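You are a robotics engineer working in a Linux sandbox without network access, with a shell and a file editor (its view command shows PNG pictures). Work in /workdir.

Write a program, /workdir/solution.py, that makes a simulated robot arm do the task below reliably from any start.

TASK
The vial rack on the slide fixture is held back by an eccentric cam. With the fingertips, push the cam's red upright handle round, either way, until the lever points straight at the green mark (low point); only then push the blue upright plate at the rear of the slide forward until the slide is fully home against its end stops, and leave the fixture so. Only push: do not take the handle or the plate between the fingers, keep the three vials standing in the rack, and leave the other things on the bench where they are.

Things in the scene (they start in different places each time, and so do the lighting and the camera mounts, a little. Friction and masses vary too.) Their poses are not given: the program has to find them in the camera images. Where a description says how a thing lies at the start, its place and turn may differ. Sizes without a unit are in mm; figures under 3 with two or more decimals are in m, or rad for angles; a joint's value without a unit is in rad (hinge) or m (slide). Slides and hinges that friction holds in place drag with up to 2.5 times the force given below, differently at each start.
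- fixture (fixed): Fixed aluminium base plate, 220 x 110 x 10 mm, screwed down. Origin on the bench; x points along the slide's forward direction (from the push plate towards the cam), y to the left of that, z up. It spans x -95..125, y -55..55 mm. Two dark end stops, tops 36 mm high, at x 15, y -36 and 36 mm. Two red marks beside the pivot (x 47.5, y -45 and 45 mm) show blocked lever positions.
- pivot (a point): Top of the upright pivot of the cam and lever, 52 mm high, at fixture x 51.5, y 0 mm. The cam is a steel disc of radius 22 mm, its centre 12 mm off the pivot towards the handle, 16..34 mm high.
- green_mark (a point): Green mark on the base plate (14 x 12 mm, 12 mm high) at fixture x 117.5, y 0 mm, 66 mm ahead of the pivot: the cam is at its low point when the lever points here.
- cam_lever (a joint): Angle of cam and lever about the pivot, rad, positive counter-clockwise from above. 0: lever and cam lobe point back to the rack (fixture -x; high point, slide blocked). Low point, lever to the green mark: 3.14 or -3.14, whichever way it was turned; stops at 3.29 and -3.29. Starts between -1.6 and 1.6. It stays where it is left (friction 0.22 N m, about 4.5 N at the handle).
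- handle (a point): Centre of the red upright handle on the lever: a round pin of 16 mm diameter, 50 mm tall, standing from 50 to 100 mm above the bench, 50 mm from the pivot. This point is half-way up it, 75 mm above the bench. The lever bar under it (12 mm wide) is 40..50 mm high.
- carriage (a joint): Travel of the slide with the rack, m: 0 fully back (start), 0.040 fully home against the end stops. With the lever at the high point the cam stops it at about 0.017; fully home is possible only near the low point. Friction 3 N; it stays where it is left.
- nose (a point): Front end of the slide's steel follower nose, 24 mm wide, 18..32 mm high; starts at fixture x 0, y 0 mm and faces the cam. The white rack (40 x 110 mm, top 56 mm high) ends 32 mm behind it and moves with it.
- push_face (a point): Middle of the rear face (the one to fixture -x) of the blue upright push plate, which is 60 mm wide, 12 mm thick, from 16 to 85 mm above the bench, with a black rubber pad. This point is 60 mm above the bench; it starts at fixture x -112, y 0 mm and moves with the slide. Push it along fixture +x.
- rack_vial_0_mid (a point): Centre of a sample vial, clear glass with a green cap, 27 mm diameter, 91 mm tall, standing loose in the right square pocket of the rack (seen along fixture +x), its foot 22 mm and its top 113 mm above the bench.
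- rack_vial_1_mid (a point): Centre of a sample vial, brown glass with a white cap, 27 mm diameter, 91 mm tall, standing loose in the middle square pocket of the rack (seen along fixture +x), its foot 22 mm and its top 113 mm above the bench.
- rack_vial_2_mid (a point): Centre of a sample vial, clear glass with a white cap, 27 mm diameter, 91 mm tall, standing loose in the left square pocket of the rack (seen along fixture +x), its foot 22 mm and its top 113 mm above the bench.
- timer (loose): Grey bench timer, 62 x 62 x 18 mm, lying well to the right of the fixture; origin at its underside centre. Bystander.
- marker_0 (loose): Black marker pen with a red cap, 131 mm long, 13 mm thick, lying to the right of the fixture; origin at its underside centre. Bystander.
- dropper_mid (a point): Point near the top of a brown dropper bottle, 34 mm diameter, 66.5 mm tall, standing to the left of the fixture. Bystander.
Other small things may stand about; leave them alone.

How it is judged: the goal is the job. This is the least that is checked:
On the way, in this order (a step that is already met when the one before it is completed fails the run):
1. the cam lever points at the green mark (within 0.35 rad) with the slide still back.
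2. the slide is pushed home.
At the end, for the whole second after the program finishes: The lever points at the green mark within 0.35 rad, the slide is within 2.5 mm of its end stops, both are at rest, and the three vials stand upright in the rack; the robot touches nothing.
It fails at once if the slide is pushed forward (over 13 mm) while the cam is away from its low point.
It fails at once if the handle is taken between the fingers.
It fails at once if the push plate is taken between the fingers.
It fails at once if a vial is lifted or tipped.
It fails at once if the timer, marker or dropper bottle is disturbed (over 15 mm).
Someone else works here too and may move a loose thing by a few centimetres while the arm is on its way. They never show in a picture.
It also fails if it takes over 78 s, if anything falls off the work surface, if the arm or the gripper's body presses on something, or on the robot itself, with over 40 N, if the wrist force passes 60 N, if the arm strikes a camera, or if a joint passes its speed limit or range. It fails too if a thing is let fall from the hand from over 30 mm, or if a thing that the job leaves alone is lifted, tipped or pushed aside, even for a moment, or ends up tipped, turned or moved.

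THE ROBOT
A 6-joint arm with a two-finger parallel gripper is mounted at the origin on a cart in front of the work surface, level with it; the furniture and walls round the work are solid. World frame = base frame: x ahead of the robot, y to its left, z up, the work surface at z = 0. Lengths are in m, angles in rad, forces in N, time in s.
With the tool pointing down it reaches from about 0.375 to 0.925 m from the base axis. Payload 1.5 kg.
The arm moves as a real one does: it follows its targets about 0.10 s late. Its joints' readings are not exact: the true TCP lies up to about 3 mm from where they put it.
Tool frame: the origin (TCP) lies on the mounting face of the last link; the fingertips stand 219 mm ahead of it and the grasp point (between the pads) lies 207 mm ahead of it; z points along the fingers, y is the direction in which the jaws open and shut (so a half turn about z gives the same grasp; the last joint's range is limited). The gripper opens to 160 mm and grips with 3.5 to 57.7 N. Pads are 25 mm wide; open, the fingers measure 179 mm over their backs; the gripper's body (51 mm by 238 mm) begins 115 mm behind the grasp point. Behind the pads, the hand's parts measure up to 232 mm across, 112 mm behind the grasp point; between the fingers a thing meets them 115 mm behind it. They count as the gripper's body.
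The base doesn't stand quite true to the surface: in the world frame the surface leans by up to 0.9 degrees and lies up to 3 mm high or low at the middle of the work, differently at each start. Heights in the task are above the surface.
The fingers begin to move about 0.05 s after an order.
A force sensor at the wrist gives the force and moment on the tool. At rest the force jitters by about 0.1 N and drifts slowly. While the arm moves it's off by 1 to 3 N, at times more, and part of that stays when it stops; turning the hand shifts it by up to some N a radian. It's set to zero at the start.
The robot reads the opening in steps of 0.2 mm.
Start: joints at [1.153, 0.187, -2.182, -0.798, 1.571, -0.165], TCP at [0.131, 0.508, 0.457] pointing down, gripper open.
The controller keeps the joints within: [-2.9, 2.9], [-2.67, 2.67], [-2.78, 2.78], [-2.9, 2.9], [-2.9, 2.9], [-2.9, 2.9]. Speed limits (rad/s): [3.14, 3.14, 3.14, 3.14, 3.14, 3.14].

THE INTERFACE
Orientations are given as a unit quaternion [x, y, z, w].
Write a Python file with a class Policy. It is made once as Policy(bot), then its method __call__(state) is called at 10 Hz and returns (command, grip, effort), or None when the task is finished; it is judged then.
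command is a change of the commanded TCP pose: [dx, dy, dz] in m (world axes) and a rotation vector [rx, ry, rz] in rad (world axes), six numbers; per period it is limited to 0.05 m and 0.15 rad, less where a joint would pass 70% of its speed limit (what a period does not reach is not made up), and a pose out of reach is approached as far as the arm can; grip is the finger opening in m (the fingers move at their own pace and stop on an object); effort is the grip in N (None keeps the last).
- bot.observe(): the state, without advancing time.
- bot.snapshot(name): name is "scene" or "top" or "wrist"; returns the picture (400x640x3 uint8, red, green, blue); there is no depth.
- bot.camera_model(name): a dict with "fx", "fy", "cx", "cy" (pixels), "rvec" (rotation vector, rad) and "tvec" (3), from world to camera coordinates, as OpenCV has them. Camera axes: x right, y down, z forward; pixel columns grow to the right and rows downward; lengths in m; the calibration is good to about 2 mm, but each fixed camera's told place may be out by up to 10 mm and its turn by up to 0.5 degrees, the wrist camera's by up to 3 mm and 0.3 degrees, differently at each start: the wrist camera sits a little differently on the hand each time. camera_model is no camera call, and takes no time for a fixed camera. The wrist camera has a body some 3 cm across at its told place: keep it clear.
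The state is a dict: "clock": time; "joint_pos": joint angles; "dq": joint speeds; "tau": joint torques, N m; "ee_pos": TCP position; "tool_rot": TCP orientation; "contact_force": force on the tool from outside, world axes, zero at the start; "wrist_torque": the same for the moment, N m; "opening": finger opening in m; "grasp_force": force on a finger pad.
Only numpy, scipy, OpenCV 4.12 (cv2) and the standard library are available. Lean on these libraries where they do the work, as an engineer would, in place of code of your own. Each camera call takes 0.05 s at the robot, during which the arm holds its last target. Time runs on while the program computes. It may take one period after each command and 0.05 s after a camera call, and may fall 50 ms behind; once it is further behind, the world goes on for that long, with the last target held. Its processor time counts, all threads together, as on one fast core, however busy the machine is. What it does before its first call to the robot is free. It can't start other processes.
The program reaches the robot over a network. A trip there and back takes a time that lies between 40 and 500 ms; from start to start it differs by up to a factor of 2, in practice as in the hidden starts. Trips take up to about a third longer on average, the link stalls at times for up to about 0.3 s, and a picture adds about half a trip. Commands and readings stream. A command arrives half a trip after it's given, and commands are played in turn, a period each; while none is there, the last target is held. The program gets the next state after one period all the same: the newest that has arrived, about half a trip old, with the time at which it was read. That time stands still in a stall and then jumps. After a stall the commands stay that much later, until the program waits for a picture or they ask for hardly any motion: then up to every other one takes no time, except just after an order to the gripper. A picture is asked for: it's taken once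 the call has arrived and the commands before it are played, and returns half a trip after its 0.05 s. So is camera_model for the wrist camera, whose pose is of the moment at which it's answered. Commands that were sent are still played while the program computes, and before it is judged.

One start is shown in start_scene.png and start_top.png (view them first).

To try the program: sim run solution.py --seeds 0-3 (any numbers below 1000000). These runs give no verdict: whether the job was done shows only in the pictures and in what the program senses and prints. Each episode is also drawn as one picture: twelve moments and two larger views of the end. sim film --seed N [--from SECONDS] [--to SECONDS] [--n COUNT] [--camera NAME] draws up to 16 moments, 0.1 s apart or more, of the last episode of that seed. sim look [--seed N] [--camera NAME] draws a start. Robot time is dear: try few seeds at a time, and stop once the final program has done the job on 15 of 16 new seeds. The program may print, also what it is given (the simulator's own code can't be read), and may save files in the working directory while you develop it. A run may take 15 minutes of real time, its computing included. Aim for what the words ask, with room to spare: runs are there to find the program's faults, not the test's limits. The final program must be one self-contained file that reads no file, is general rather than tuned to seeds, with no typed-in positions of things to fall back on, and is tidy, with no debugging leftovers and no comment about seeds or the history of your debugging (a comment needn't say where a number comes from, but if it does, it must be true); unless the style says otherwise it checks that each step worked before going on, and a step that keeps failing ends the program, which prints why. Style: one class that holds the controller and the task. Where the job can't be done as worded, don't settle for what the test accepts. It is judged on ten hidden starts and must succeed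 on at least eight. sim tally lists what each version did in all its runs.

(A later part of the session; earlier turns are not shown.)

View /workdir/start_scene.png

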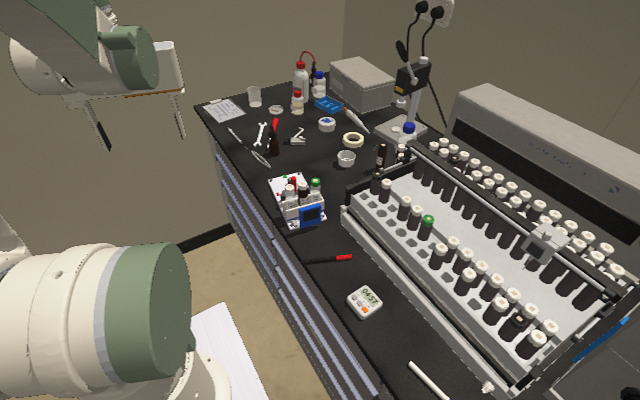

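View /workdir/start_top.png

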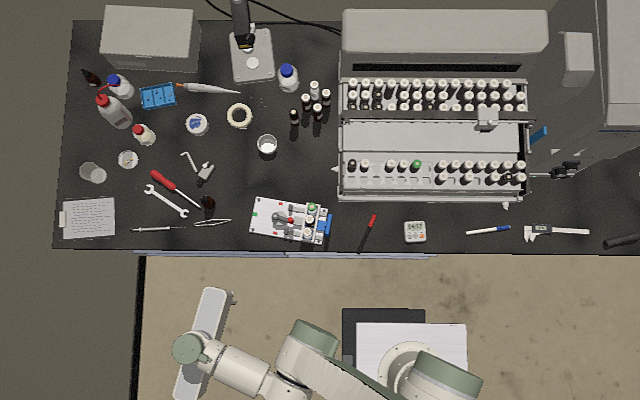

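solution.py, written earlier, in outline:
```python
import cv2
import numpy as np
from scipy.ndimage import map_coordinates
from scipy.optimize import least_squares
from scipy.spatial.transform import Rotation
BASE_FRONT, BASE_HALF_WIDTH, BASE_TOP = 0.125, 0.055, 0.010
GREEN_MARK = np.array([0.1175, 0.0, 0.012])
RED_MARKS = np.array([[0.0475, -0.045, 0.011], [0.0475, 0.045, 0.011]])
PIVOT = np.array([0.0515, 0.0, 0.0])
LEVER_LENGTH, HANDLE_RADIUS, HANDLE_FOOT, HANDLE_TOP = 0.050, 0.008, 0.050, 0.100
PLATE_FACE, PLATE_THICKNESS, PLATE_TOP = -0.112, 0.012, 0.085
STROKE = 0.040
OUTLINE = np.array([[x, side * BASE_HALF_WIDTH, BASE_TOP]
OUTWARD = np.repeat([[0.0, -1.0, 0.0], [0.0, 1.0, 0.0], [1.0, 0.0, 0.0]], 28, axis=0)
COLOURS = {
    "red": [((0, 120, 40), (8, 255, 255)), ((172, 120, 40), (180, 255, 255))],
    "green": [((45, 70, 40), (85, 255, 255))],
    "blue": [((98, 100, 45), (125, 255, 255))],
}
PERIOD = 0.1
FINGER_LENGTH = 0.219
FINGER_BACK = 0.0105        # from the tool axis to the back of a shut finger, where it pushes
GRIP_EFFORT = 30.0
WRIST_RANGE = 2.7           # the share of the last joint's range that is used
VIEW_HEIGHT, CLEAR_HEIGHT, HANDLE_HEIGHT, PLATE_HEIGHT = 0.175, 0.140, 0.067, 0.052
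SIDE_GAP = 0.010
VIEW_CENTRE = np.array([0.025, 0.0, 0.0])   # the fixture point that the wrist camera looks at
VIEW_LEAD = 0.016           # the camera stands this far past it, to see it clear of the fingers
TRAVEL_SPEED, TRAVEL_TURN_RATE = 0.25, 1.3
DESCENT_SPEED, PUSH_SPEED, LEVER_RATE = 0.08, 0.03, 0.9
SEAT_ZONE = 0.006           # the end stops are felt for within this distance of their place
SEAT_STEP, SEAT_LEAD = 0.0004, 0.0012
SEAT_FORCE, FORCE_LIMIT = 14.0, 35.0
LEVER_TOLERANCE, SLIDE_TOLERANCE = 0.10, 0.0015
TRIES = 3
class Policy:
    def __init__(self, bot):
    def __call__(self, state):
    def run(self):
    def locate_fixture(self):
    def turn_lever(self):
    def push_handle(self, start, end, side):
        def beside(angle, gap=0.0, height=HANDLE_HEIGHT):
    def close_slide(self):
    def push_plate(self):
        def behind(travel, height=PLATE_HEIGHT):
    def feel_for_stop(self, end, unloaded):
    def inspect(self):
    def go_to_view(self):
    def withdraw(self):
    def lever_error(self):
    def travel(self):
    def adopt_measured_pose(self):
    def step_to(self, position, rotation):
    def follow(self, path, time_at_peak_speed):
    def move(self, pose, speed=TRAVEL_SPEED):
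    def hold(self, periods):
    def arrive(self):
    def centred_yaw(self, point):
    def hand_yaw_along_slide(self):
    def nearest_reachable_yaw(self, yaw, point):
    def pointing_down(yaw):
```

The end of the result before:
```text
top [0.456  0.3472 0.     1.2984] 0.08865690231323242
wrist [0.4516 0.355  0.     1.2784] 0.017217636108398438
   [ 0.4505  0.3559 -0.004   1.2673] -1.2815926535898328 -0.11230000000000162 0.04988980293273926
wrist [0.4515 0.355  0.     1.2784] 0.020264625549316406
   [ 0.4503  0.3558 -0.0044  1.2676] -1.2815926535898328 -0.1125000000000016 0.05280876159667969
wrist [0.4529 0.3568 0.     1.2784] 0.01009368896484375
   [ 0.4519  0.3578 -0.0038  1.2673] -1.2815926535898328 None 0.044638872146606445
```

```bash
cd /workdir; cat > dev/mk.sh <<'E'
#!/bin/bash
# solution.py + logging -> dev/logged.py
cat solution.py > dev/logged.py
cat >> dev/logged.py <<'P'

import pickle, time
np.set_printoptions(precision=4,suppress=True,linewidth=200)
_P=Policy
class Policy(_P):
    def __init__(s,bot):
        super().__init__(bot); s.log=[]; s.shots=[]
    def __call__(s,st):
        out=super().__call__(st)
        g=s.script; names=[]
        while g is not None and getattr(g,'gi_frame',None): names.append(g.gi_code.co_name); g=g.gi_yieldfrom
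        s.log.append((st,s.position.copy(),'/'.join(names[1:])))
        if out is None:
            n='/workdir/dev/log_%d.pkl'%(time.time()*10%1e7); print(n)
            pickle.dump(dict(log=s.log,shots=s.shots,fixture=s.fixture),open(n,'wb'))
        return out
    def picture(s,name):
        r=super().picture(name); s.shots.append((name,)+r); return r
    def inspect(s):
        yield from super().inspect()
        print('t=%.1f'%s.state['clock'],s.fixture,'lever %.3f plate %.4f'%(s.lever,s.plate))
P
E
bash dev/mk.sh; sim run dev/logged.py --seeds 2
```

```text
seed 2: ran (29.97 s)
  peaks (forces smoothed over 0.04 s; joint_speed as a share of its limit): {'wrist_N': 19.35, 'joint_speed': 0.41}
  printed:
    t=4.2 [ 0.4379  0.338  -0.0041  0.9953] lever 0.328 plate -0.1127
    t=15.7 [ 0.4381  0.3383 -0.0045  0.9969] lever 3.048 plate -0.1130
    t=28.6 [ 0.4383  0.3386 -0.0042  0.992 ] lever 3.048 plate -0.0731
    done: lever -0.093 rad from the mark, slide travel 39.6 mm
    /workdir/dev/log_2243053.pkl
seed 2 drawn, picture: /workdir/pics/film_4_2.png
1 run
```

View /workdir/pics/film_4_2.png

```bash
cd /workdir; cat > dev/show.py <<'E'
import sys,pickle,glob; sys.path.insert(0,'/workdir')
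from solution import *
np.set_printoptions(precision=1,suppress=True,linewidth=200)
d=pickle.load(open(sys.argv[1],'rb')); f=d['fixture']; R=Rotation.from_euler('z',-f[3])
for st,p,n in d['log']:
    if any(k in n for k in sys.argv[2:]): print('%.2f'%st['clock'],n,'cmd',R.apply(p-f[:3])*1e3-[0,0,219],'meas',R.apply(st['ee_pos']-f[:3])*1e3-[0,0,219],'F',R.apply(st['contact_force']),'q6 %.2f op %.1f gf %.1f'%(st['joint_pos'][5],st['opening']*1e3,st['grasp_force']))
ims=[cv2.cvtColor(s[1],cv2.COLOR_HSV2BGR) for s in d['shots'][-4:]]
cv2.imwrite('dev/t.png',np.vstack([np.hstack(ims[:2]),np.hstack(ims[2:4])]))
E
python3 dev/show.py dev/log_2243053.pkl push_ | sed 's/turn_lever.//;s/close_slide.//' | tail -n +25
```

View /workdir/dev/t.png

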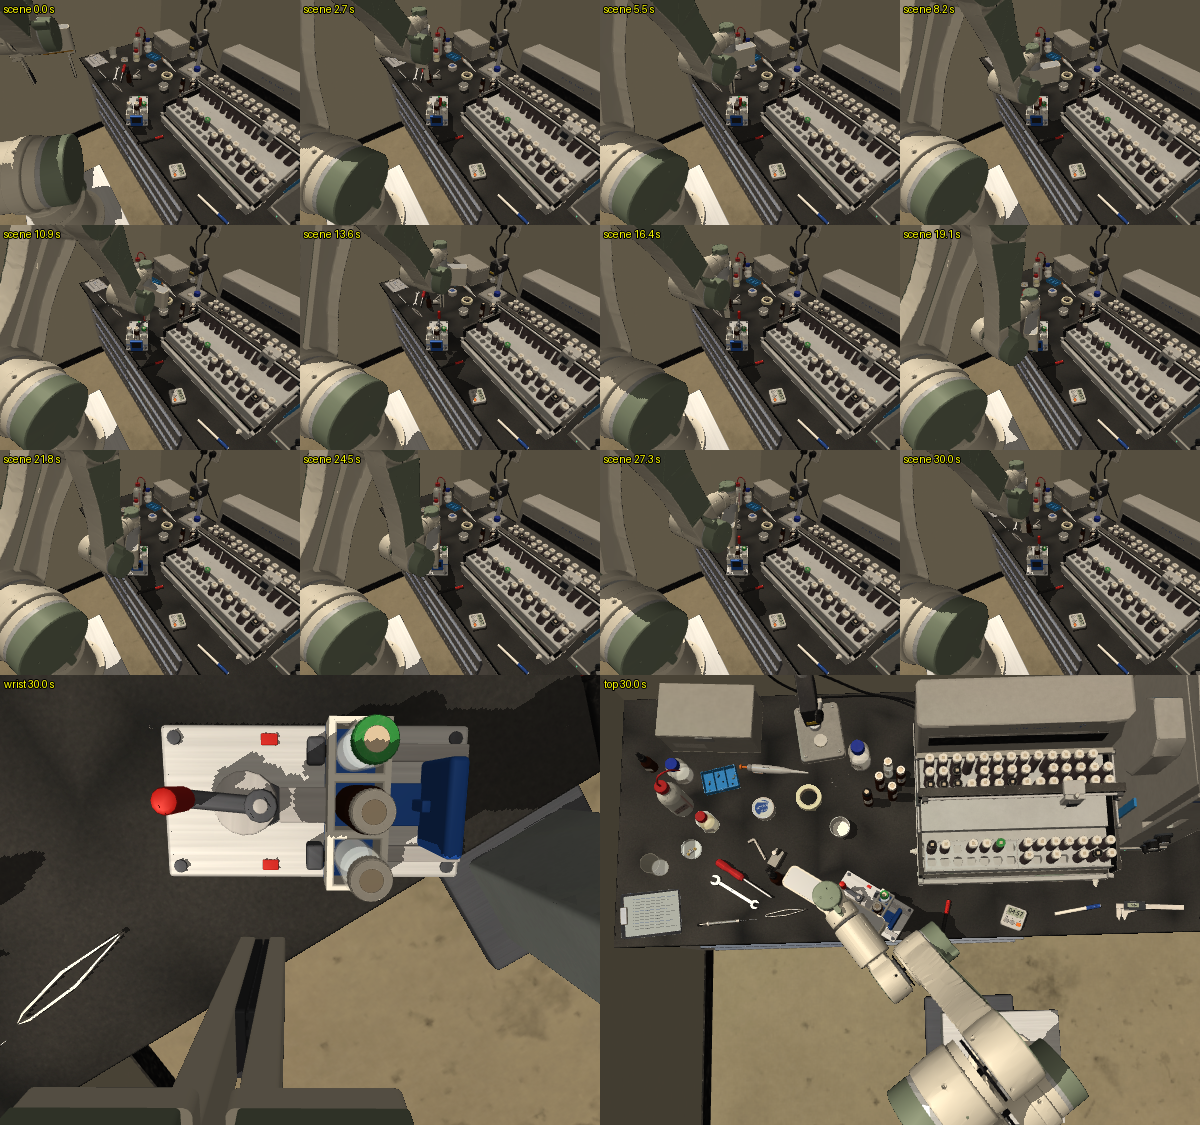

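```text
6.61 push_handle/move/follow cmd [-5.8 10.8 89.1] meas [ -5.8  10.7 111.7] F [-0.9  0.1 -1.3] q6 2.33 op 0.5 gf 0.0
6.70 push_handle/move/follow cmd [-5.8 10.8 81.8] meas [ -5.8  10.7 105.1] F [ 0.6 -0.2 -1.1] q6 2.33 op 0.5 gf 0.0
6.80 push_handle/move/follow cmd [-5.8 10.8 75.9] meas [-5.7 10.7 97.9] F [ 1.2 -0.8 -0.3] q6 2.33 op 0.5 gf 0.0
6.92 push_handle/move/follow cmd [-5.8 10.8 71.5] meas [-5.7 10.6 89.5] F [-0.6  0.2  1.1] q6 2.33 op 0.5 gf 0.0
7.01 push_handle/move/follow cmd [-5.8 10.8 68.6] meas [-5.7 10.6 82.9] F [-0.  -0.4  0.2] q6 2.33 op 0.5 gf 0.0
7.11 push_handle/move/follow cmd [-5.8 10.8 67.2] meas [-5.8 10.7 76.5] F [ 0.2 -0.1  0.5] q6 2.33 op 0.5 gf 0.0
7.22 push_handle/move/follow cmd [-5.6 10.3 67.2] meas [-5.8 10.7 71.6] F [ 0.   0.5 -0.1] q6 2.33 op 0.5 gf 0.0
7.31 push_handle/move/follow cmd [-5.3  9.4 67.2] meas [-5.8 10.7 68.9] F [-0.3  0.2  0.1] q6 2.33 op 0.5 gf 0.0
7.41 push_handle/move/follow cmd [-4.8  7.9 67.2] meas [-5.8 10.7 67.2] F [-0.2  0.4 -0.2] q6 2.33 op 0.5 gf 0.0
7.51 push_handle/move/follow cmd [-4.2  6.1 67.2] meas [-5.9 10.5 66.9] F [-0.   0.3 -0.5] q6 2.33 op 0.5 gf 0.0
7.62 push_handle/move/follow cmd [-3.5  4.2 67.2] meas [-5.8  9.7 67.1] F [-0.8  0.1  0.2] q6 2.33 op 0.5 gf 0.0
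7.71 push_handle/move/follow cmd [-3.   2.7 67.2] meas [-5.1  8.3 67.4] F [-0.5  0.2 -0.6] q6 2.33 op 0.5 gf 0.0
7.82 push_handle/move/follow cmd [-2.7  1.8 67.2] meas [-4.4  6.3 67.2] F [-0.5  0.7  0. ] q6 2.32 op 0.5 gf 0.0
7.91 push_handle/move/follow cmd [-2.5  1.3 67.2] meas [-3.8  4.5 67. ] F [-1.   0.4 -0.1] q6 2.32 op 0.5 gf 0.0
8.01 push_handle/follow cmd [-2.5  0.4 67.2] meas [-3.2  2.9 67. ] F [-0.2  0.   0.5] q6 2.32 op 0.5 gf 0.0
8.12 push_handle/follow cmd [-2.5 -1.5 67.2] meas [-2.9  1.9 66.9] F [0.1 0.1 0.6] q6 2.32 op 0.5 gf 0.0
8.20 push_handle/follow cmd [-2.4 -4.3 67.2] meas [-2.7  1.4 66.9] F [-0.2  0.1  0.2] q6 2.31 op 0.5 gf 0.0
8.31 push_handle/follow cmd [-1.9 -8.  67.2] meas [-2.7  0.6 66.9] F [ 0.2  0.8 -0.7] q6 2.30 op 0.5 gf 0.0
8.41 push_handle/follow cmd [ -1.  -12.6  67.2] meas [-2.6 -1.  66.8] F [ 0.  -0.2 -0.1] q6 2.26 op 0.5 gf 0.0
8.52 push_handle/follow cmd [  0.3 -17.1  67.2] meas [-2.6 -3.6 66.7] F [-5.5  4.   6. ] q6 2.21 op 0.5 gf 3.3
8.62 push_handle/follow cmd [  2.  -21.5  67.2] meas [-2.7 -5.7 66.2] F [-9.5  9.6  9.1] q6 2.13 op 0.5 gf 5.9
8.70 push_handle/follow cmd [  4.1 -25.7  67.2] meas [-2.2 -9.4 66.1] F [-9.8  7.7 10.5] q6 2.06 op 0.5 gf 6.1
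8.82 push_handle/follow cmd [  6.6 -29.7  67.2] meas [ -1.  -15.1  66.1] F [-11.6   6.4  11.1] q6 1.95 op 0.5 gf 6.1
8.91 push_handle/follow cmd [  9.3 -33.4  67.2] meas [  0.4 -19.4  66.1] F [-11.9   6.8  11.5] q6 1.87 op 0.5 gf 6.1
9.02 push_handle/follow cmd [ 12.4 -36.9  67.2] meas [  2.5 -24.3  66.1] F [-12.7   6.3  11.1] q6 1.77 op 0.5 gf 6.0
9.12 push_handle/follow cmd [ 15.8 -40.2  67.2] meas [  4.8 -28.6  66.1] F [-12.3   3.8  11.2] q6 1.67 op 0.5 gf 6.0
9.22 push_handle/follow cmd [ 19.5 -43.1  67.2] meas [  7.4 -32.6  66.1] F [-11.5   2.5   8.5] q6 1.58 op 0.5 gf 5.9
9.31 push_handle/follow cmd [ 23.4 -45.7  67.2] meas [ 10.2 -36.1  66.1] F [-11.9   2.1  10.5] q6 1.50 op 0.5 gf 5.9
9.42 push_handle/follow cmd [ 27.6 -47.9  67.2] meas [ 13.7 -39.9  66.1] F [-12.    2.4  10.4] q6 1.40 op 0.5 gf 5.9
9.52 push_handle/follow cmd [ 31.9 -49.7  67.2] meas [ 17.3 -43.1  66.1] F [-13.5   0.6   8.7] q6 1.31 op 0.5 gf 5.8
9.61 push_handle/follow cmd [ 36.3 -51.2  67.2] meas [ 20.8 -45.7  66.1] F [-13.1  -0.8   9. ] q6 1.23 op 0.5 gf 5.8
9.62 push_handle/follow cmd [ 40.9 -52.3  67.2] meas [ 21.1 -46.   66.1] F [-12.8   0.1   8.7] q6 1.22 op 0.5 gf 5.8
9.81 push_handle/follow cmd [ 45.5 -52.9  67.2] meas [ 28.8 -50.7  66.2] F [-11.1  -1.1   7. ] q6 1.07 op 0.5 gf 5.5
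9.91 push_handle/follow cmd [ 50.2 -53.2  67.2] meas [ 31.2 -52.   66.2] F [-12.3  -0.9   9.3] q6 1.01 op 0.5 gf 5.4
10.01 push_handle/follow cmd [ 54.9 -53.   67.2] meas [ 35.3 -53.5  66.2] F [-11.    0.7  10.5] q6 0.93 op 0.5 gf 5.5
10.12 push_handle/follow cmd [ 59.5 -52.5  67.2] meas [ 40.3 -54.9  66.2] F [-11.7  -2.2   7.8] q6 0.83 op 0.5 gf 5.4
10.22 push_handle/follow cmd [ 64.1 -51.5  67.2] meas [ 44.9 -55.6  66.3] F [-11.3  -2.7   8.8] q6 0.75 op 0.5 gf 5.4
10.32 push_handle/follow cmd [ 68.6 -50.1  67.2] meas [ 49.6 -56.   66.3] F [-10.7  -3.9   7.1] q6 0.67 op 0.5 gf 5.4
10.41 push_handle/follow cmd [ 72.9 -48.4  67.2] meas [ 53.8 -56.   66.4] F [-10.9  -4.    7.7] q6 0.59 op 0.5 gf 5.4
10.52 push_handle/follow cmd [ 77.1 -46.2  67.2] meas [ 58.8 -55.5  66.4] F [-8.7 -5.2  7.1] q6 0.50 op 0.5 gf 5.4
10.61 push_handle/follow cmd [ 81.1 -43.8  67.2] meas [ 63.  -54.8  66.5] F [-9.4 -6.7  5.8] q6 0.42 op 0.5 gf 5.4
10.71 push_handle/follow cmd [ 84.8 -40.9  67.2] meas [ 67.4 -53.6  66.5] F [-6.6 -7.2  5.9] q6 0.34 op 0.5 gf 5.4
10.82 push_handle/follow cmd [ 88.3 -37.8  67.2] meas [ 72.1 -51.9  66.6] F [-8.4 -8.9  5.5] q6 0.25 op 0.5 gf 5.5
10.92 push_handle/follow cmd [ 91.5 -34.3  67.2] meas [ 76.2 -50.   66.7] F [-6.5 -9.5  5. ] q6 0.17 op 0.5 gf 5.6
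11.02 push_handle/follow cmd [ 94.3 -30.6  67.2] meas [ 80.2 -47.7  66.8] F [ -4.8 -10.6   2.6] q6 0.09 op 0.5 gf 5.7
11.11 push_handle/follow cmd [ 96.9 -26.7  67.2] meas [ 83.7 -45.3  66.9] F [ -3.6 -10.2   1.3] q6 0.01 op 0.5 gf 5.9
11.21 push_handle/follow cmd [ 98.6 -23.4  67.2] meas [ 87.2 -42.4  67. ] F [ -0.6 -14.3  -0.6] q6 -0.07 op 0.5 gf 6.1
11.32 push_handle/follow cmd [ 99.8 -20.8  67.2] meas [ 90.8 -38.8  67.2] F [  1.6 -14.   -4.1] q6 -0.15 op 0.5 gf 6.4
11.41 push_handle/follow cmd [100.5 -19.1  67.2] meas [ 93.6 -35.4  67.3] F [  5.4 -16.6  -5.5] q6 -0.23 op 0.5 gf 6.6
11.51 push_handle/follow cmd [100.8 -18.2  67.2] meas [ 96.2 -31.5  67.4] F [  7.4 -14.6  -7. ] q6 -0.30 op 0.5 gf 6.5
11.62 push_handle/hold cmd [100.8 -18.2  67.2] meas [ 98.2 -27.8  67.5] F [  8.2 -13.8  -7.2] q6 -0.37 op 0.5 gf 6.3
11.72 push_handle/hold cmd [100.8 -18.2  67.2] meas [ 99.4 -25.2  67.6] F [ 10.1 -13.4  -7. ] q6 -0.41 op 0.5 gf 6.3
11.81 push_handle/hold cmd [100.8 -18.2  67.2] meas [100.  -23.6  67.6] F [  9.3 -13.2  -6.3] q6 -0.43 op 0.5 gf 6.2
11.92 push_handle/move/follow cmd [100.8 -18.6  67.2] meas [100.3 -22.9  67.6] F [  9.1 -12.4  -6.4] q6 -0.45 op 0.5 gf 6.0
12.01 push_handle/move/follow cmd [100.8 -19.5  67.2] meas [100.3 -22.9  67.6] F [  9.  -12.6  -6.4] q6 -0.45 op 0.5 gf 6.0
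12.10 push_handle/move/follow cmd [100.8 -20.7  67.2] meas [100.3 -22.8  67.6] F [  9.2 -12.8  -6.8] q6 -0.45 op 0.5 gf 6.0
12.21 push_handle/move/follow cmd [100.8 -22.   67.2] meas [100.4 -22.8  67.6] F [  9.  -12.8  -6.9] q6 -0.45 op 0.5 gf 6.0
12.32 push_handle/move/follow cmd [100.8 -22.8  67.2] meas [100.5 -22.9  67.6] F [  7.9 -12.2  -5.7] q6 -0.45 op 0.5 gf 5.8
12.42 push_handle/move/follow cmd [100.8 -23.2  67.2] meas [100.6 -23.1  67.5] F [  6.5 -10.8  -3.9] q6 -0.45 op 0.5 gf 5.2
12.51 push_handle/move/follow cmd [100.8 -23.5  71.7] meas [100.6 -23.6  67.4] F [ 4.5 -8.9 -1.9] q6 -0.45 op 0.5 gf 4.0
12.62 push_handle/move/follow cmd [100.9 -24.2  80.8] meas [100.6 -24.2  67.3] F [ 3.  -6.5  0. ] q6 -0.45 op 0.5 gf 2.9
12.72 push_handle/move/follow cmd [100.9 -25.1  94.5] meas [100.6 -24.5  67.3] F [ 2.2 -5.2  1.2] q6 -0.45 op 0.5 gf 2.4
12.81 push_handle/move/follow cmd [100.9 -26.3 112.8] meas [100.6 -24.7  67.5] F [ 4.2 -5.4 -0.9] q6 -0.46 op 0.5 gf 2.6
12.90 push_handle/move/follow cmd [100.9 -27.3 126.5] meas [ 99.6 -25.   69.8] F [ 2.3 -5.4 -5.9] q6 -0.46 op 0.5 gf 2.9
13.01 push_handle/move/follow cmd [100.9 -27.9 135.6] meas [ 98.9 -25.3  79.1] F [-0.  -4.2 -5.5] q6 -0.46 op 0.5 gf 2.1
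13.11 push_handle/move/follow cmd [100.9 -28.2 140.2] meas [ 99.2 -25.7  94.4] F [ 0.4 -2.4 -2.4] q6 -0.46 op 0.5 gf 0.7
15.31 push_plate/move/follow cmd [ 37.   56.5 173.9] meas [ 41.2  57.3 174.6] F [-0.3 -0.1  0. ] q6 1.20 op 0.5 gf 0.0
15.81 push_plate/move/follow cmd [ 28.3  53.6 172.2] meas [ 41.3  58.  174.7] F [-0.   0.2  0. ] q6 1.20 op 0.5 gf 0.0
15.91 push_plate/move/follow cmd [ 15.2  49.2 169.6] meas [ 41.1  58.1 174.8] F [1.  0.2 0.3] q6 1.20 op 0.5 gf 0.0
16.01 push_plate/move/follow cmd [ -2.3  43.3 166.1] meas [ 37.7  57.7 174.3] F [-0.   0.2  0.5] q6 1.19 op 0.5 gf 0.0
16.10 push_plate/move/follow cmd [-24.1  36.  161.7] meas [ 30.1  55.1 172.7] F [0.9 1.6 0.1] q6 1.18 op 0.5 gf 0.0
16.21 push_plate/move/follow cmd [-45.9  28.6 157.3] meas [ 16.6  50.3 170.1] F [ 0.5 -0.2 -0.8] q6 1.17 op 0.5 gf 0.0
16.31 push_plate/move/follow cmd [-67.7  21.3 152.9] meas [ -0.1  44.5 167. ] F [1.7 0.3 1.9] q6 1.15 op 0.5 gf 0.0
16.41 push_plate/move/follow cmd [-89.5  14.  148.5] meas [-21.   37.4 163. ] F [-0.2 -1.3  0.2] q6 1.12 op 0.5 gf 0.0
16.51 push_plate/move/follow cmd [-107.     8.1  145. ] meas [-43.   30.  158.6] F [-1.6 -1.1  0.5] q6 1.09 op 0.5 gf 0.0
16.61 push_plate/move/follow cmd [-120.1    3.7  142.4] meas [-64.7  22.5 154.5] F [-0.2  0.1 -0.4] q6 1.05 op 0.5 gf 0.0
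16.72 push_plate/move/follow cmd [-128.8    0.8  140.6] meas [-87.3  15.  149.9] F [-3.2  0.1 -0.4] q6 1.01 op 0.5 gf 0.0
16.79 push_plate/move/follow cmd [-133.2   -0.7  139.8] meas [-100.3   10.5  147.5] F [-1.9 -0.1 -0.3] q6 0.99 op 0.5 gf 0.0
16.79 push_plate/move/follow cmd [-133.2   -0.7  138.3] meas [-100.3   10.5  147.5] F [-1.9 -0.1 -0.3] q6 0.99 op 0.5 gf 0.0
17.02 push_plate/move/follow cmd [-133.2   -0.7  135.4] meas [-127.1    1.4  141.9] F [-1.3 -1.8 -0.3] q6 0.94 op 0.5 gf 0.0
17.12 push_plate/move/follow cmd [-133.2   -0.7  131. ] meas [-129.9    0.2  141.8] F [0.8 0.6 0. ] q6 0.93 op 0.5 gf 0.0
17.21 push_plate/move/follow cmd [-133.2   -0.7  125.1] meas [-132.3   -0.6  140.9] F [-0.7  0.9 -0.5] q6 0.93 op 0.5 gf 0.0
17.31 push_plate/move/follow cmd [-133.2   -0.7  117.8] meas [-132.7   -0.6  138.7] F [-0.1  0.2  0.5] q6 0.93 op 0.5 gf 0.0
17.41 push_plate/move/follow cmd [-133.2   -0.7  110.4] meas [-132.7   -0.6  135.2] F [0.3 0.5 0.1] q6 0.93 op 0.5 gf 0.0
17.52 push_plate/move/follow cmd [-133.2   -0.7  103.1] meas [-132.7   -0.5  129.6] F [-0.   0.1  0.1] q6 0.93 op 0.5 gf 0.0
17.61 push_plate/move/follow cmd [-133.2   -0.7   95.8] meas [-132.8   -0.6  123.7] F [-0.2 -0.8  1.5] q6 0.93 op 0.5 gf 0.0
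17.72 push_plate/move/follow cmd [-133.2   -0.7   88.4] meas [-132.8   -0.7  115.5] F [-0.9 -0.1 -0.5] q6 0.93 op 0.5 gf 0.0
17.81 push_plate/move/follow cmd [-133.2   -0.7   81.1] meas [-132.7   -0.8  108.6] F [0.1 0.1 0.1] q6 0.93 op 0.5 gf 0.0
17.92 push_plate/move/follow cmd [-133.2   -0.7   73.8] meas [-132.6   -0.8  100.6] F [-1.1 -0.4  0.1] q6 0.93 op 0.5 gf 0.0
18.01 push_plate/move/follow cmd [-133.2   -0.7   66.4] meas [-132.5   -0.9   93.8] F [-1.2  0.   0.5] q6 0.93 op 0.5 gf 0.0
18.12 push_plate/move/follow cmd [-133.2   -0.7   60.6] meas [-132.5   -0.9   85.9] F [ 0.6 -0.2 -0. ] q6 0.93 op 0.5 gf 0.0
18.21 push_plate/move/follow cmd [-133.2   -0.7   56.2] meas [-132.4   -1.    79.1] F [-0.4 -0.9 -0.2] q6 0.93 op 0.5 gf 0.0
18.31 push_plate/move/follow cmd [-133.2   -0.7   53.2] meas [-132.3   -1.    71.7] F [ 0.4 -0.1  0.4] q6 0.93 op 0.5 gf 0.0
18.41 push_plate/move/follow cmd [-133.2   -0.7   51.8] meas [-132.4   -1.1   64.4] F [-0.3  0.1 -0.6] q6 0.93 op 0.5 gf 0.0
18.52 push_plate/arrive/hold cmd [-133.2   -0.7   51.8] meas [-132.6   -0.9   58.4] F [ 1.   0.2 -1.7] q6 0.93 op 0.5 gf 0.0
18.61 push_plate/arrive/hold cmd [-133.2   -0.7   51.8] meas [-132.8   -0.8   55. ] F [-0.7  0.2 -0.6] q6 0.93 op 0.5 gf 0.0
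18.72 push_plate/move/follow cmd [-132.6   -0.7   51.8] meas [-133.    -0.8   52.6] F [-0.2 -0.1 -0.3] q6 0.93 op 0.5 gf 0.0
18.81 push_plate/move/follow cmd [-131.4   -0.7   51.8] meas [-133.    -0.7   51.8] F [-0.1  0.1 -0.2] q6 0.93 op 0.5 gf 0.0
18.91 push_plate/move/follow cmd [-129.6   -0.7   51.8] meas [-133.    -0.7   52. ] F [-0.   0.1  0. ] q6 0.93 op 0.5 gf 0.0
18.97 push_plate/move/follow cmd [-127.3   -0.6   51.8] meas [-133.1   -0.7   51.9] F [ 0.   0.3 -0.3] q6 0.93 op 0.5 gf 0.0
18.97 push_plate/move/follow cmd [-124.3   -0.6   51.8] meas [-133.1   -0.7   51.9] F [ 0.   0.3 -0.3] q6 0.93 op 0.5 gf 0.0
19.22 push_plate/move/follow cmd [-121.4   -0.6   51.8] meas [-131.5   -1.    51.7] F [-0.5  0.1 -0.1] q6 0.93 op 0.5 gf 0.0
19.32 push_plate/move/follow cmd [-118.4   -0.6   51.8] meas [-129.3   -0.9   51.7] F [-0.3 -0.1  0. ] q6 0.93 op 0.5 gf 0.0
19.41 push_plate/move/follow cmd [-115.4   -0.6   51.8] meas [-126.9   -0.8   51.8] F [-0.6  0.2 -1. ] q6 0.93 op 0.5 gf 0.0
19.51 push_plate/move/follow cmd [-112.5   -0.6   51.8] meas [-123.8   -0.6   51.8] F [-0.6 -0.3 -0.6] q6 0.94 op 0.5 gf 0.0
19.62 push_plate/move/follow cmd [-109.5   -0.6   51.8] meas [-121.1   -0.4   51.6] F [-6.   1.4  4. ] q6 0.94 op 0.5 gf 2.2
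19.71 push_plate/move/follow cmd [-106.6   -0.5   51.8] meas [-118.4   -0.4   51.6] F [-5.2  0.3  3.2] q6 0.95 op 0.5 gf 2.0
19.82 push_plate/move/follow cmd [-103.6   -0.5   51.8] meas [-115.    -0.5   51.7] F [-4.4  0.2  2.8] q6 0.95 op 0.5 gf 2.0
19.92 push_plate/move/follow cmd [-100.7   -0.5   51.8] meas [-111.9   -0.5   51.7] F [-4.4  1.1  1.9] q6 0.95 op 0.5 gf 2.0
20.01 push_plate/move/follow cmd [-97.7  -0.5  51.8] meas [-109.1   -0.5   51.7] F [-5.3  0.   2.3] q6 0.96 op 0.5 gf 2.0
20.11 push_plate/move/follow cmd [-94.8  -0.5  51.8] meas [-106.1   -0.5   51.7] F [-4.5  0.3  2.1] q6 0.96 op 0.5 gf 2.0
20.22 push_plate/move/follow cmd [-92.4  -0.5  51.8] meas [-102.9   -0.4   51.7] F [-4.   0.1  1.6] q6 0.97 op 0.5 gf 2.0
20.32 push_plate/move/follow cmd [-90.6  -0.5  51.8] meas [-99.9  -0.4  51.7] F [-4.5 -0.3  2.6] q6 0.97 op 0.5 gf 2.0
20.42 push_plate/move/follow cmd [-89.5  -0.5  51.8] meas [-97.   -0.4  51.7] F [-4.8  0.   2.3] q6 0.97 op 0.5 gf 2.0
20.51 push_plate/move/follow cmd [-88.9  -0.5  51.8] meas [-94.4  -0.4  51.8] F [-4.5  0.4  1.5] q6 0.98 op 0.5 gf 2.0
20.62 push_plate/feel_for_stop cmd [-88.9  -0.5  51.8] meas [-92.   -0.4  51.8] F [-3.6 -0.1  1.6] q6 0.98 op 0.5 gf 1.9
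20.71 push_plate/feel_for_stop cmd [-88.9  -0.5  51.8] meas [-90.5  -0.4  51.8] F [-3.5 -0.7  1.5] q6 0.98 op 0.5 gf 1.9
20.81 push_plate/feel_for_stop cmd [-88.5  -0.4  51.8] meas [-89.5  -0.4  51.8] F [-4.2 -0.1  1.5] q6 0.98 op 0.5 gf 1.9
20.90 push_plate/feel_for_stop cmd [-88.1  -0.4  51.8] meas [-89.   -0.4  51.8] F [-4.6 -0.5  1.7] q6 0.98 op 0.5 gf 1.9
21.02 push_plate/feel_for_stop cmd [-87.8  -0.4  51.8] meas [-89.   -0.4  51.8] F [-4.1 -0.4  1.7] q6 0.98 op 0.5 gf 1.8
21.11 push_plate/feel_for_stop cmd [-87.7  -0.4  51.8] meas [-88.9  -0.4  51.8] F [-4.3 -0.1  2.2] q6 0.98 op 0.5 gf 1.9
21.22 push_plate/feel_for_stop cmd [-87.3  -0.4  51.8] meas [-88.5  -0.4  51.8] F [-4.2  0.3  2. ] q6 0.98 op 0.5 gf 1.9
21.31 push_plate/feel_for_stop cmd [-86.9  -0.4  51.8] meas [-88.1  -0.4  51.8] F [-4.  -0.   1.7] q6 0.98 op 0.5 gf 1.9
21.42 push_plate/feel_for_stop cmd [-86.6  -0.4  51.8] meas [-87.8  -0.4  51.8] F [-3.9 -0.5  1.5] q6 0.98 op 0.5 gf 1.9
21.52 push_plate/feel_for_stop cmd [-86.5  -0.4  51.8] meas [-87.7  -0.4  51.8] F [-4.3 -0.5  1.7] q6 0.98 op 0.5 gf 1.9
21.62 push_plate/feel_for_stop cmd [-86.1  -0.4  51.8] meas [-87.3  -0.4  51.8] F [-4.2 -0.2  1.7] q6 0.99 op 0.5 gf 1.9
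21.71 push_plate/feel_for_stop cmd [-85.7  -0.4  51.8] meas [-86.9  -0.4  51.8] F [-4.2 -0.5  2. ] q6 0.99 op 0.5 gf 1.9
21.82 push_plate/feel_for_stop cmd [-85.4  -0.4  51.8] meas [-86.6  -0.4  51.8] F [-4.2 -0.7  1.7] q6 0.99 op 0.5 gf 1.9
21.92 push_plate/feel_for_stop cmd [-85.2  -0.4  51.8] meas [-86.4  -0.4  51.8] F [-4.5 -1.   2. ] q6 0.99 op 0.5 gf 1.9
22.01 push_plate/feel_for_stop cmd [-84.8  -0.4  51.8] meas [-86.   -0.4  51.8] F [-4.5 -1.1  1.9] q6 0.99 op 0.5 gf 1.9
22.11 push_plate/feel_for_stop cmd [-84.5  -0.4  51.8] meas [-85.7  -0.4  51.8] F [-4.4 -0.8  1.8] q6 0.99 op 0.5 gf 1.9
22.20 push_plate/feel_for_stop cmd [-84.2  -0.4  51.8] meas [-85.4  -0.4  51.8] F [-4.2 -0.5  2. ] q6 0.99 op 0.5 gf 1.9
22.30 push_plate/feel_for_stop cmd [-84.   -0.4  51.8] meas [-85.2  -0.3  51.8] F [-4.1 -0.7  2. ] q6 0.99 op 0.5 gf 1.9
22.41 push_plate/feel_for_stop cmd [-83.6  -0.4  51.8] meas [-84.8  -0.3  51.8] F [-4.6 -0.9  2.1] q6 0.99 op 0.5 gf 1.9
22.51 push_plate/feel_for_stop cmd [-83.3  -0.4  51.8] meas [-84.5  -0.3  51.8] F [-4.6 -0.6  1.8] q6 0.99 op 0.5 gf 1.9
22.60 push_plate/feel_for_stop cmd [-83.   -0.4  51.8] meas [-84.2  -0.3  51.8] F [-4.9 -0.8  1.6] q6 0.99 op 0.5 gf 1.9
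22.71 push_plate/feel_for_stop cmd [-82.8  -0.4  51.8] meas [-84.   -0.3  51.8] F [-4.6 -0.4  2.1] q6 0.99 op 0.5 gf 1.9
22.81 push_plate/feel_for_stop cmd [-82.4  -0.4  51.8] meas [-83.6  -0.3  51.8] F [-4.5 -0.5  1.9] q6 0.99 op 0.5 gf 1.9
22.91 push_plate/feel_for_stop cmd [-82.1  -0.4  51.8] meas [-83.3  -0.3  51.8] F [-4.6 -0.4  1.9] q6 0.99 op 0.5 gf 1.9
23.02 push_plate/feel_for_stop cmd [-81.8  -0.4  51.8] meas [-83.   -0.3  51.8] F [-4.3 -0.4  2.4] q6 0.99 op 0.5 gf 1.9
23.11 push_plate/feel_for_stop cmd [-81.5  -0.4  51.8] meas [-82.7  -0.3  51.8] F [-4.8 -0.4  2.3] q6 0.99 op 0.5 gf 1.9
23.22 push_plate/feel_for_stop cmd [-81.1  -0.4  51.8] meas [-82.3  -0.3  51.8] F [-4.2 -0.4  2.4] q6 0.99 op 0.5 gf 1.9
23.31 push_plate/feel_for_stop cmd [-80.9  -0.4  51.8] meas [-82.1  -0.3  51.8] F [-4.3 -0.2  2.4] q6 0.99 op 0.5 gf 1.9
23.41 push_plate/feel_for_stop cmd [-80.7  -0.4  51.8] meas [-81.9  -0.3  51.8] F [-5.6  0.3  3.9] q6 0.99 op 0.5 gf 2.7
23.52 push_plate/feel_for_stop cmd [-80.6  -0.4  51.8] meas [-81.8  -0.3  51.8] F [-7.9  0.9  6.2] q6 0.99 op 0.5 gf 3.6
23.61 push_plate/feel_for_stop cmd [-80.4  -0.4  51.8] meas [-81.6  -0.2  51.8] F [-9.2  1.2  7.9] q6 0.99 op 0.5 gf 4.5
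23.70 push_plate/feel_for_stop cmd [-80.3  -0.4  51.8] meas [-81.5  -0.2  51.8] F [-10.5   1.5   9.3] q6 0.99 op 0.5 gf 5.0
23.81 push_plate/feel_for_stop cmd [-80.3  -0.4  51.8] meas [-81.5  -0.1  51.8] F [-11.6   2.   10.3] q6 0.99 op 0.5 gf 5.5
23.92 push_plate/feel_for_stop cmd [-80.2  -0.4  51.8] meas [-81.4  -0.1  51.8] F [-12.2   2.   11.1] q6 0.99 op 0.5 gf 5.8
24.01 push_plate/feel_for_stop cmd [-80.2  -0.4  51.8] meas [-81.4  -0.1  51.8] F [-12.6   2.2  11.6] q6 0.99 op 0.5 gf 6.1
24.10 push_plate/feel_for_stop cmd [-80.1  -0.4  51.8] meas [-81.3  -0.1  51.8] F [-13.    2.2  12.1] q6 0.99 op 0.5 gf 6.3
24.22 push_plate/feel_for_stop cmd [-80.1  -0.4  51.8] meas [-81.3  -0.   51.7] F [-13.3   2.5  12.6] q6 0.99 op 0.5 gf 6.5
24.32 push_plate/feel_for_stop cmd [-80.1  -0.4  51.8] meas [-81.3  -0.   51.7] F [-13.7   2.5  12.8] q6 0.99 op 0.5 gf 6.6
24.42 push_plate/feel_for_stop cmd [-80.1  -0.4  51.8] meas [-81.3  -0.   51.8] F [-13.9   2.5  13.2] q6 0.99 op 0.5 gf 6.7
24.52 push_plate/feel_for_stop cmd [-80.   -0.4  51.8] meas [-81.2  -0.   51.8] F [-14.    2.6  13.4] q6 0.99 op 0.5 gf 6.8
24.61 push_plate/feel_for_stop cmd [-80.   -0.4  51.8] meas [-81.2  -0.   51.8] F [-14.1   2.6  13.4] q6 0.99 op 0.5 gf 6.9
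24.72 push_plate/feel_for_stop cmd [-80.   -0.4  51.8] meas [-81.2  -0.   51.8] F [-14.2   2.6  13.6] q6 0.99 op 0.5 gf 6.9
24.81 push_plate/feel_for_stop cmd [-80.   -0.4  51.8] meas [-81.2  -0.   51.7] F [-14.2   2.7  13.7] q6 0.99 op 0.5 gf 7.0
24.91 push_plate/feel_for_stop cmd [-80.   -0.4  51.8] meas [-81.2  -0.   51.7] F [-14.2   2.8  13.8] q6 0.99 op 0.5 gf 7.0
25.01 push_plate/move/follow cmd [-80.5  -0.4  51.8] meas [-81.2  -0.   51.7] F [-14.3   2.6  14.1] q6 0.99 op 0.5 gf 7.0
25.06 push_plate/move/follow cmd [-81.6  -0.4  51.8] meas [-81.2  -0.   51.7] F [-14.4   2.6  13.9] q6 0.99 op 0.5 gf 7.0
25.22 push_plate/move/follow cmd [-83.1  -0.4  51.8] meas [-81.2  -0.   51.7] F [-14.3   2.6  13.8] q6 0.99 op 0.5 gf 7.0
25.32 push_plate/move/follow cmd [-85.2  -0.4  51.8] meas [-81.2  -0.   51.7] F [-14.5   2.7  13.7] q6 0.99 op 0.5 gf 7.0
25.42 push_plate/move/follow cmd [-87.7  -0.4  51.8] meas [-81.2  -0.   51.7] F [-14.4   2.5  13.7] q6 0.99 op 0.5 gf 7.0
25.52 push_plate/move/follow cmd [-89.8  -0.5  51.8] meas [-81.4   0.1  51.8] F [-9.1 -0.2  6.3] q6 0.99 op 0.5 gf 4.2
25.62 push_plate/move/follow cmd [-91.3  -0.5  51.8] meas [-81.9  -0.   52. ] F [-2.5 -1.4 -1. ] q6 0.99 op 0.5 gf 1.0
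25.71 push_plate/move/follow cmd [-92.4  -0.5  51.8] meas [-83.2   0.3  52.8] F [-0.2  0.5  0.6] q6 0.99 op 0.5 gf 0.0
25.82 push_plate/move/follow cmd [-92.9  -0.5  51.8] meas [-86.3   0.1  52.5] F [-0.1  0.3 -0.1] q6 0.99 op 0.5 gf 0.0
25.91 push_plate/move/follow cmd [-92.9  -0.5  56.2] meas [-88.7  -0.   52.1] F [-0.7 -0.5 -0.6] q6 0.98 op 0.5 gf 0.0
26.02 push_plate/move/follow cmd [-92.9  -0.5  65. ] meas [-90.8  -0.3  52. ] F [-0.3 -0.   0.4] q6 0.98 op 0.5 gf 0.0
26.12 push_plate/move/follow cmd [-92.9  -0.5  78.2] meas [-92.   -0.4  51.9] F [-1.  -0.4  0.1] q6 0.98 op 0.5 gf 0.0
26.19 push_plate/move/follow cmd [-92.9  -0.5  95.8] meas [-92.5  -0.4  51.9] F [-0.7 -0.1  0.1] q6 0.98 op 0.5 gf 0.0
26.31 push_plate/move/follow cmd [-92.9  -0.5 113.4] meas [-93.1  -0.4  53.8] F [-1.2  0.4 -1.4] q6 0.98 op 0.5 gf 0.0
26.40 push_plate/move/follow cmd [-92.9  -0.5 126.6] meas [-93.1  -0.3  60.6] F [-0.1  0.4 -0.7] q6 0.98 op 0.5 gf 0.0
26.50 push_plate/move/follow cmd [-92.9  -0.5 135.4] meas [-93.2  -0.3  72.4] F [-0.1  0.8 -0.1] q6 0.98 op 0.5 gf 0.0
26.61 push_plate/move/follow cmd [-92.9  -0.5 139.8] meas [-93.8   0.2  89.4] F [ 0.8  0.  -1.1] q6 0.98 op 0.5 gf 0.0
```

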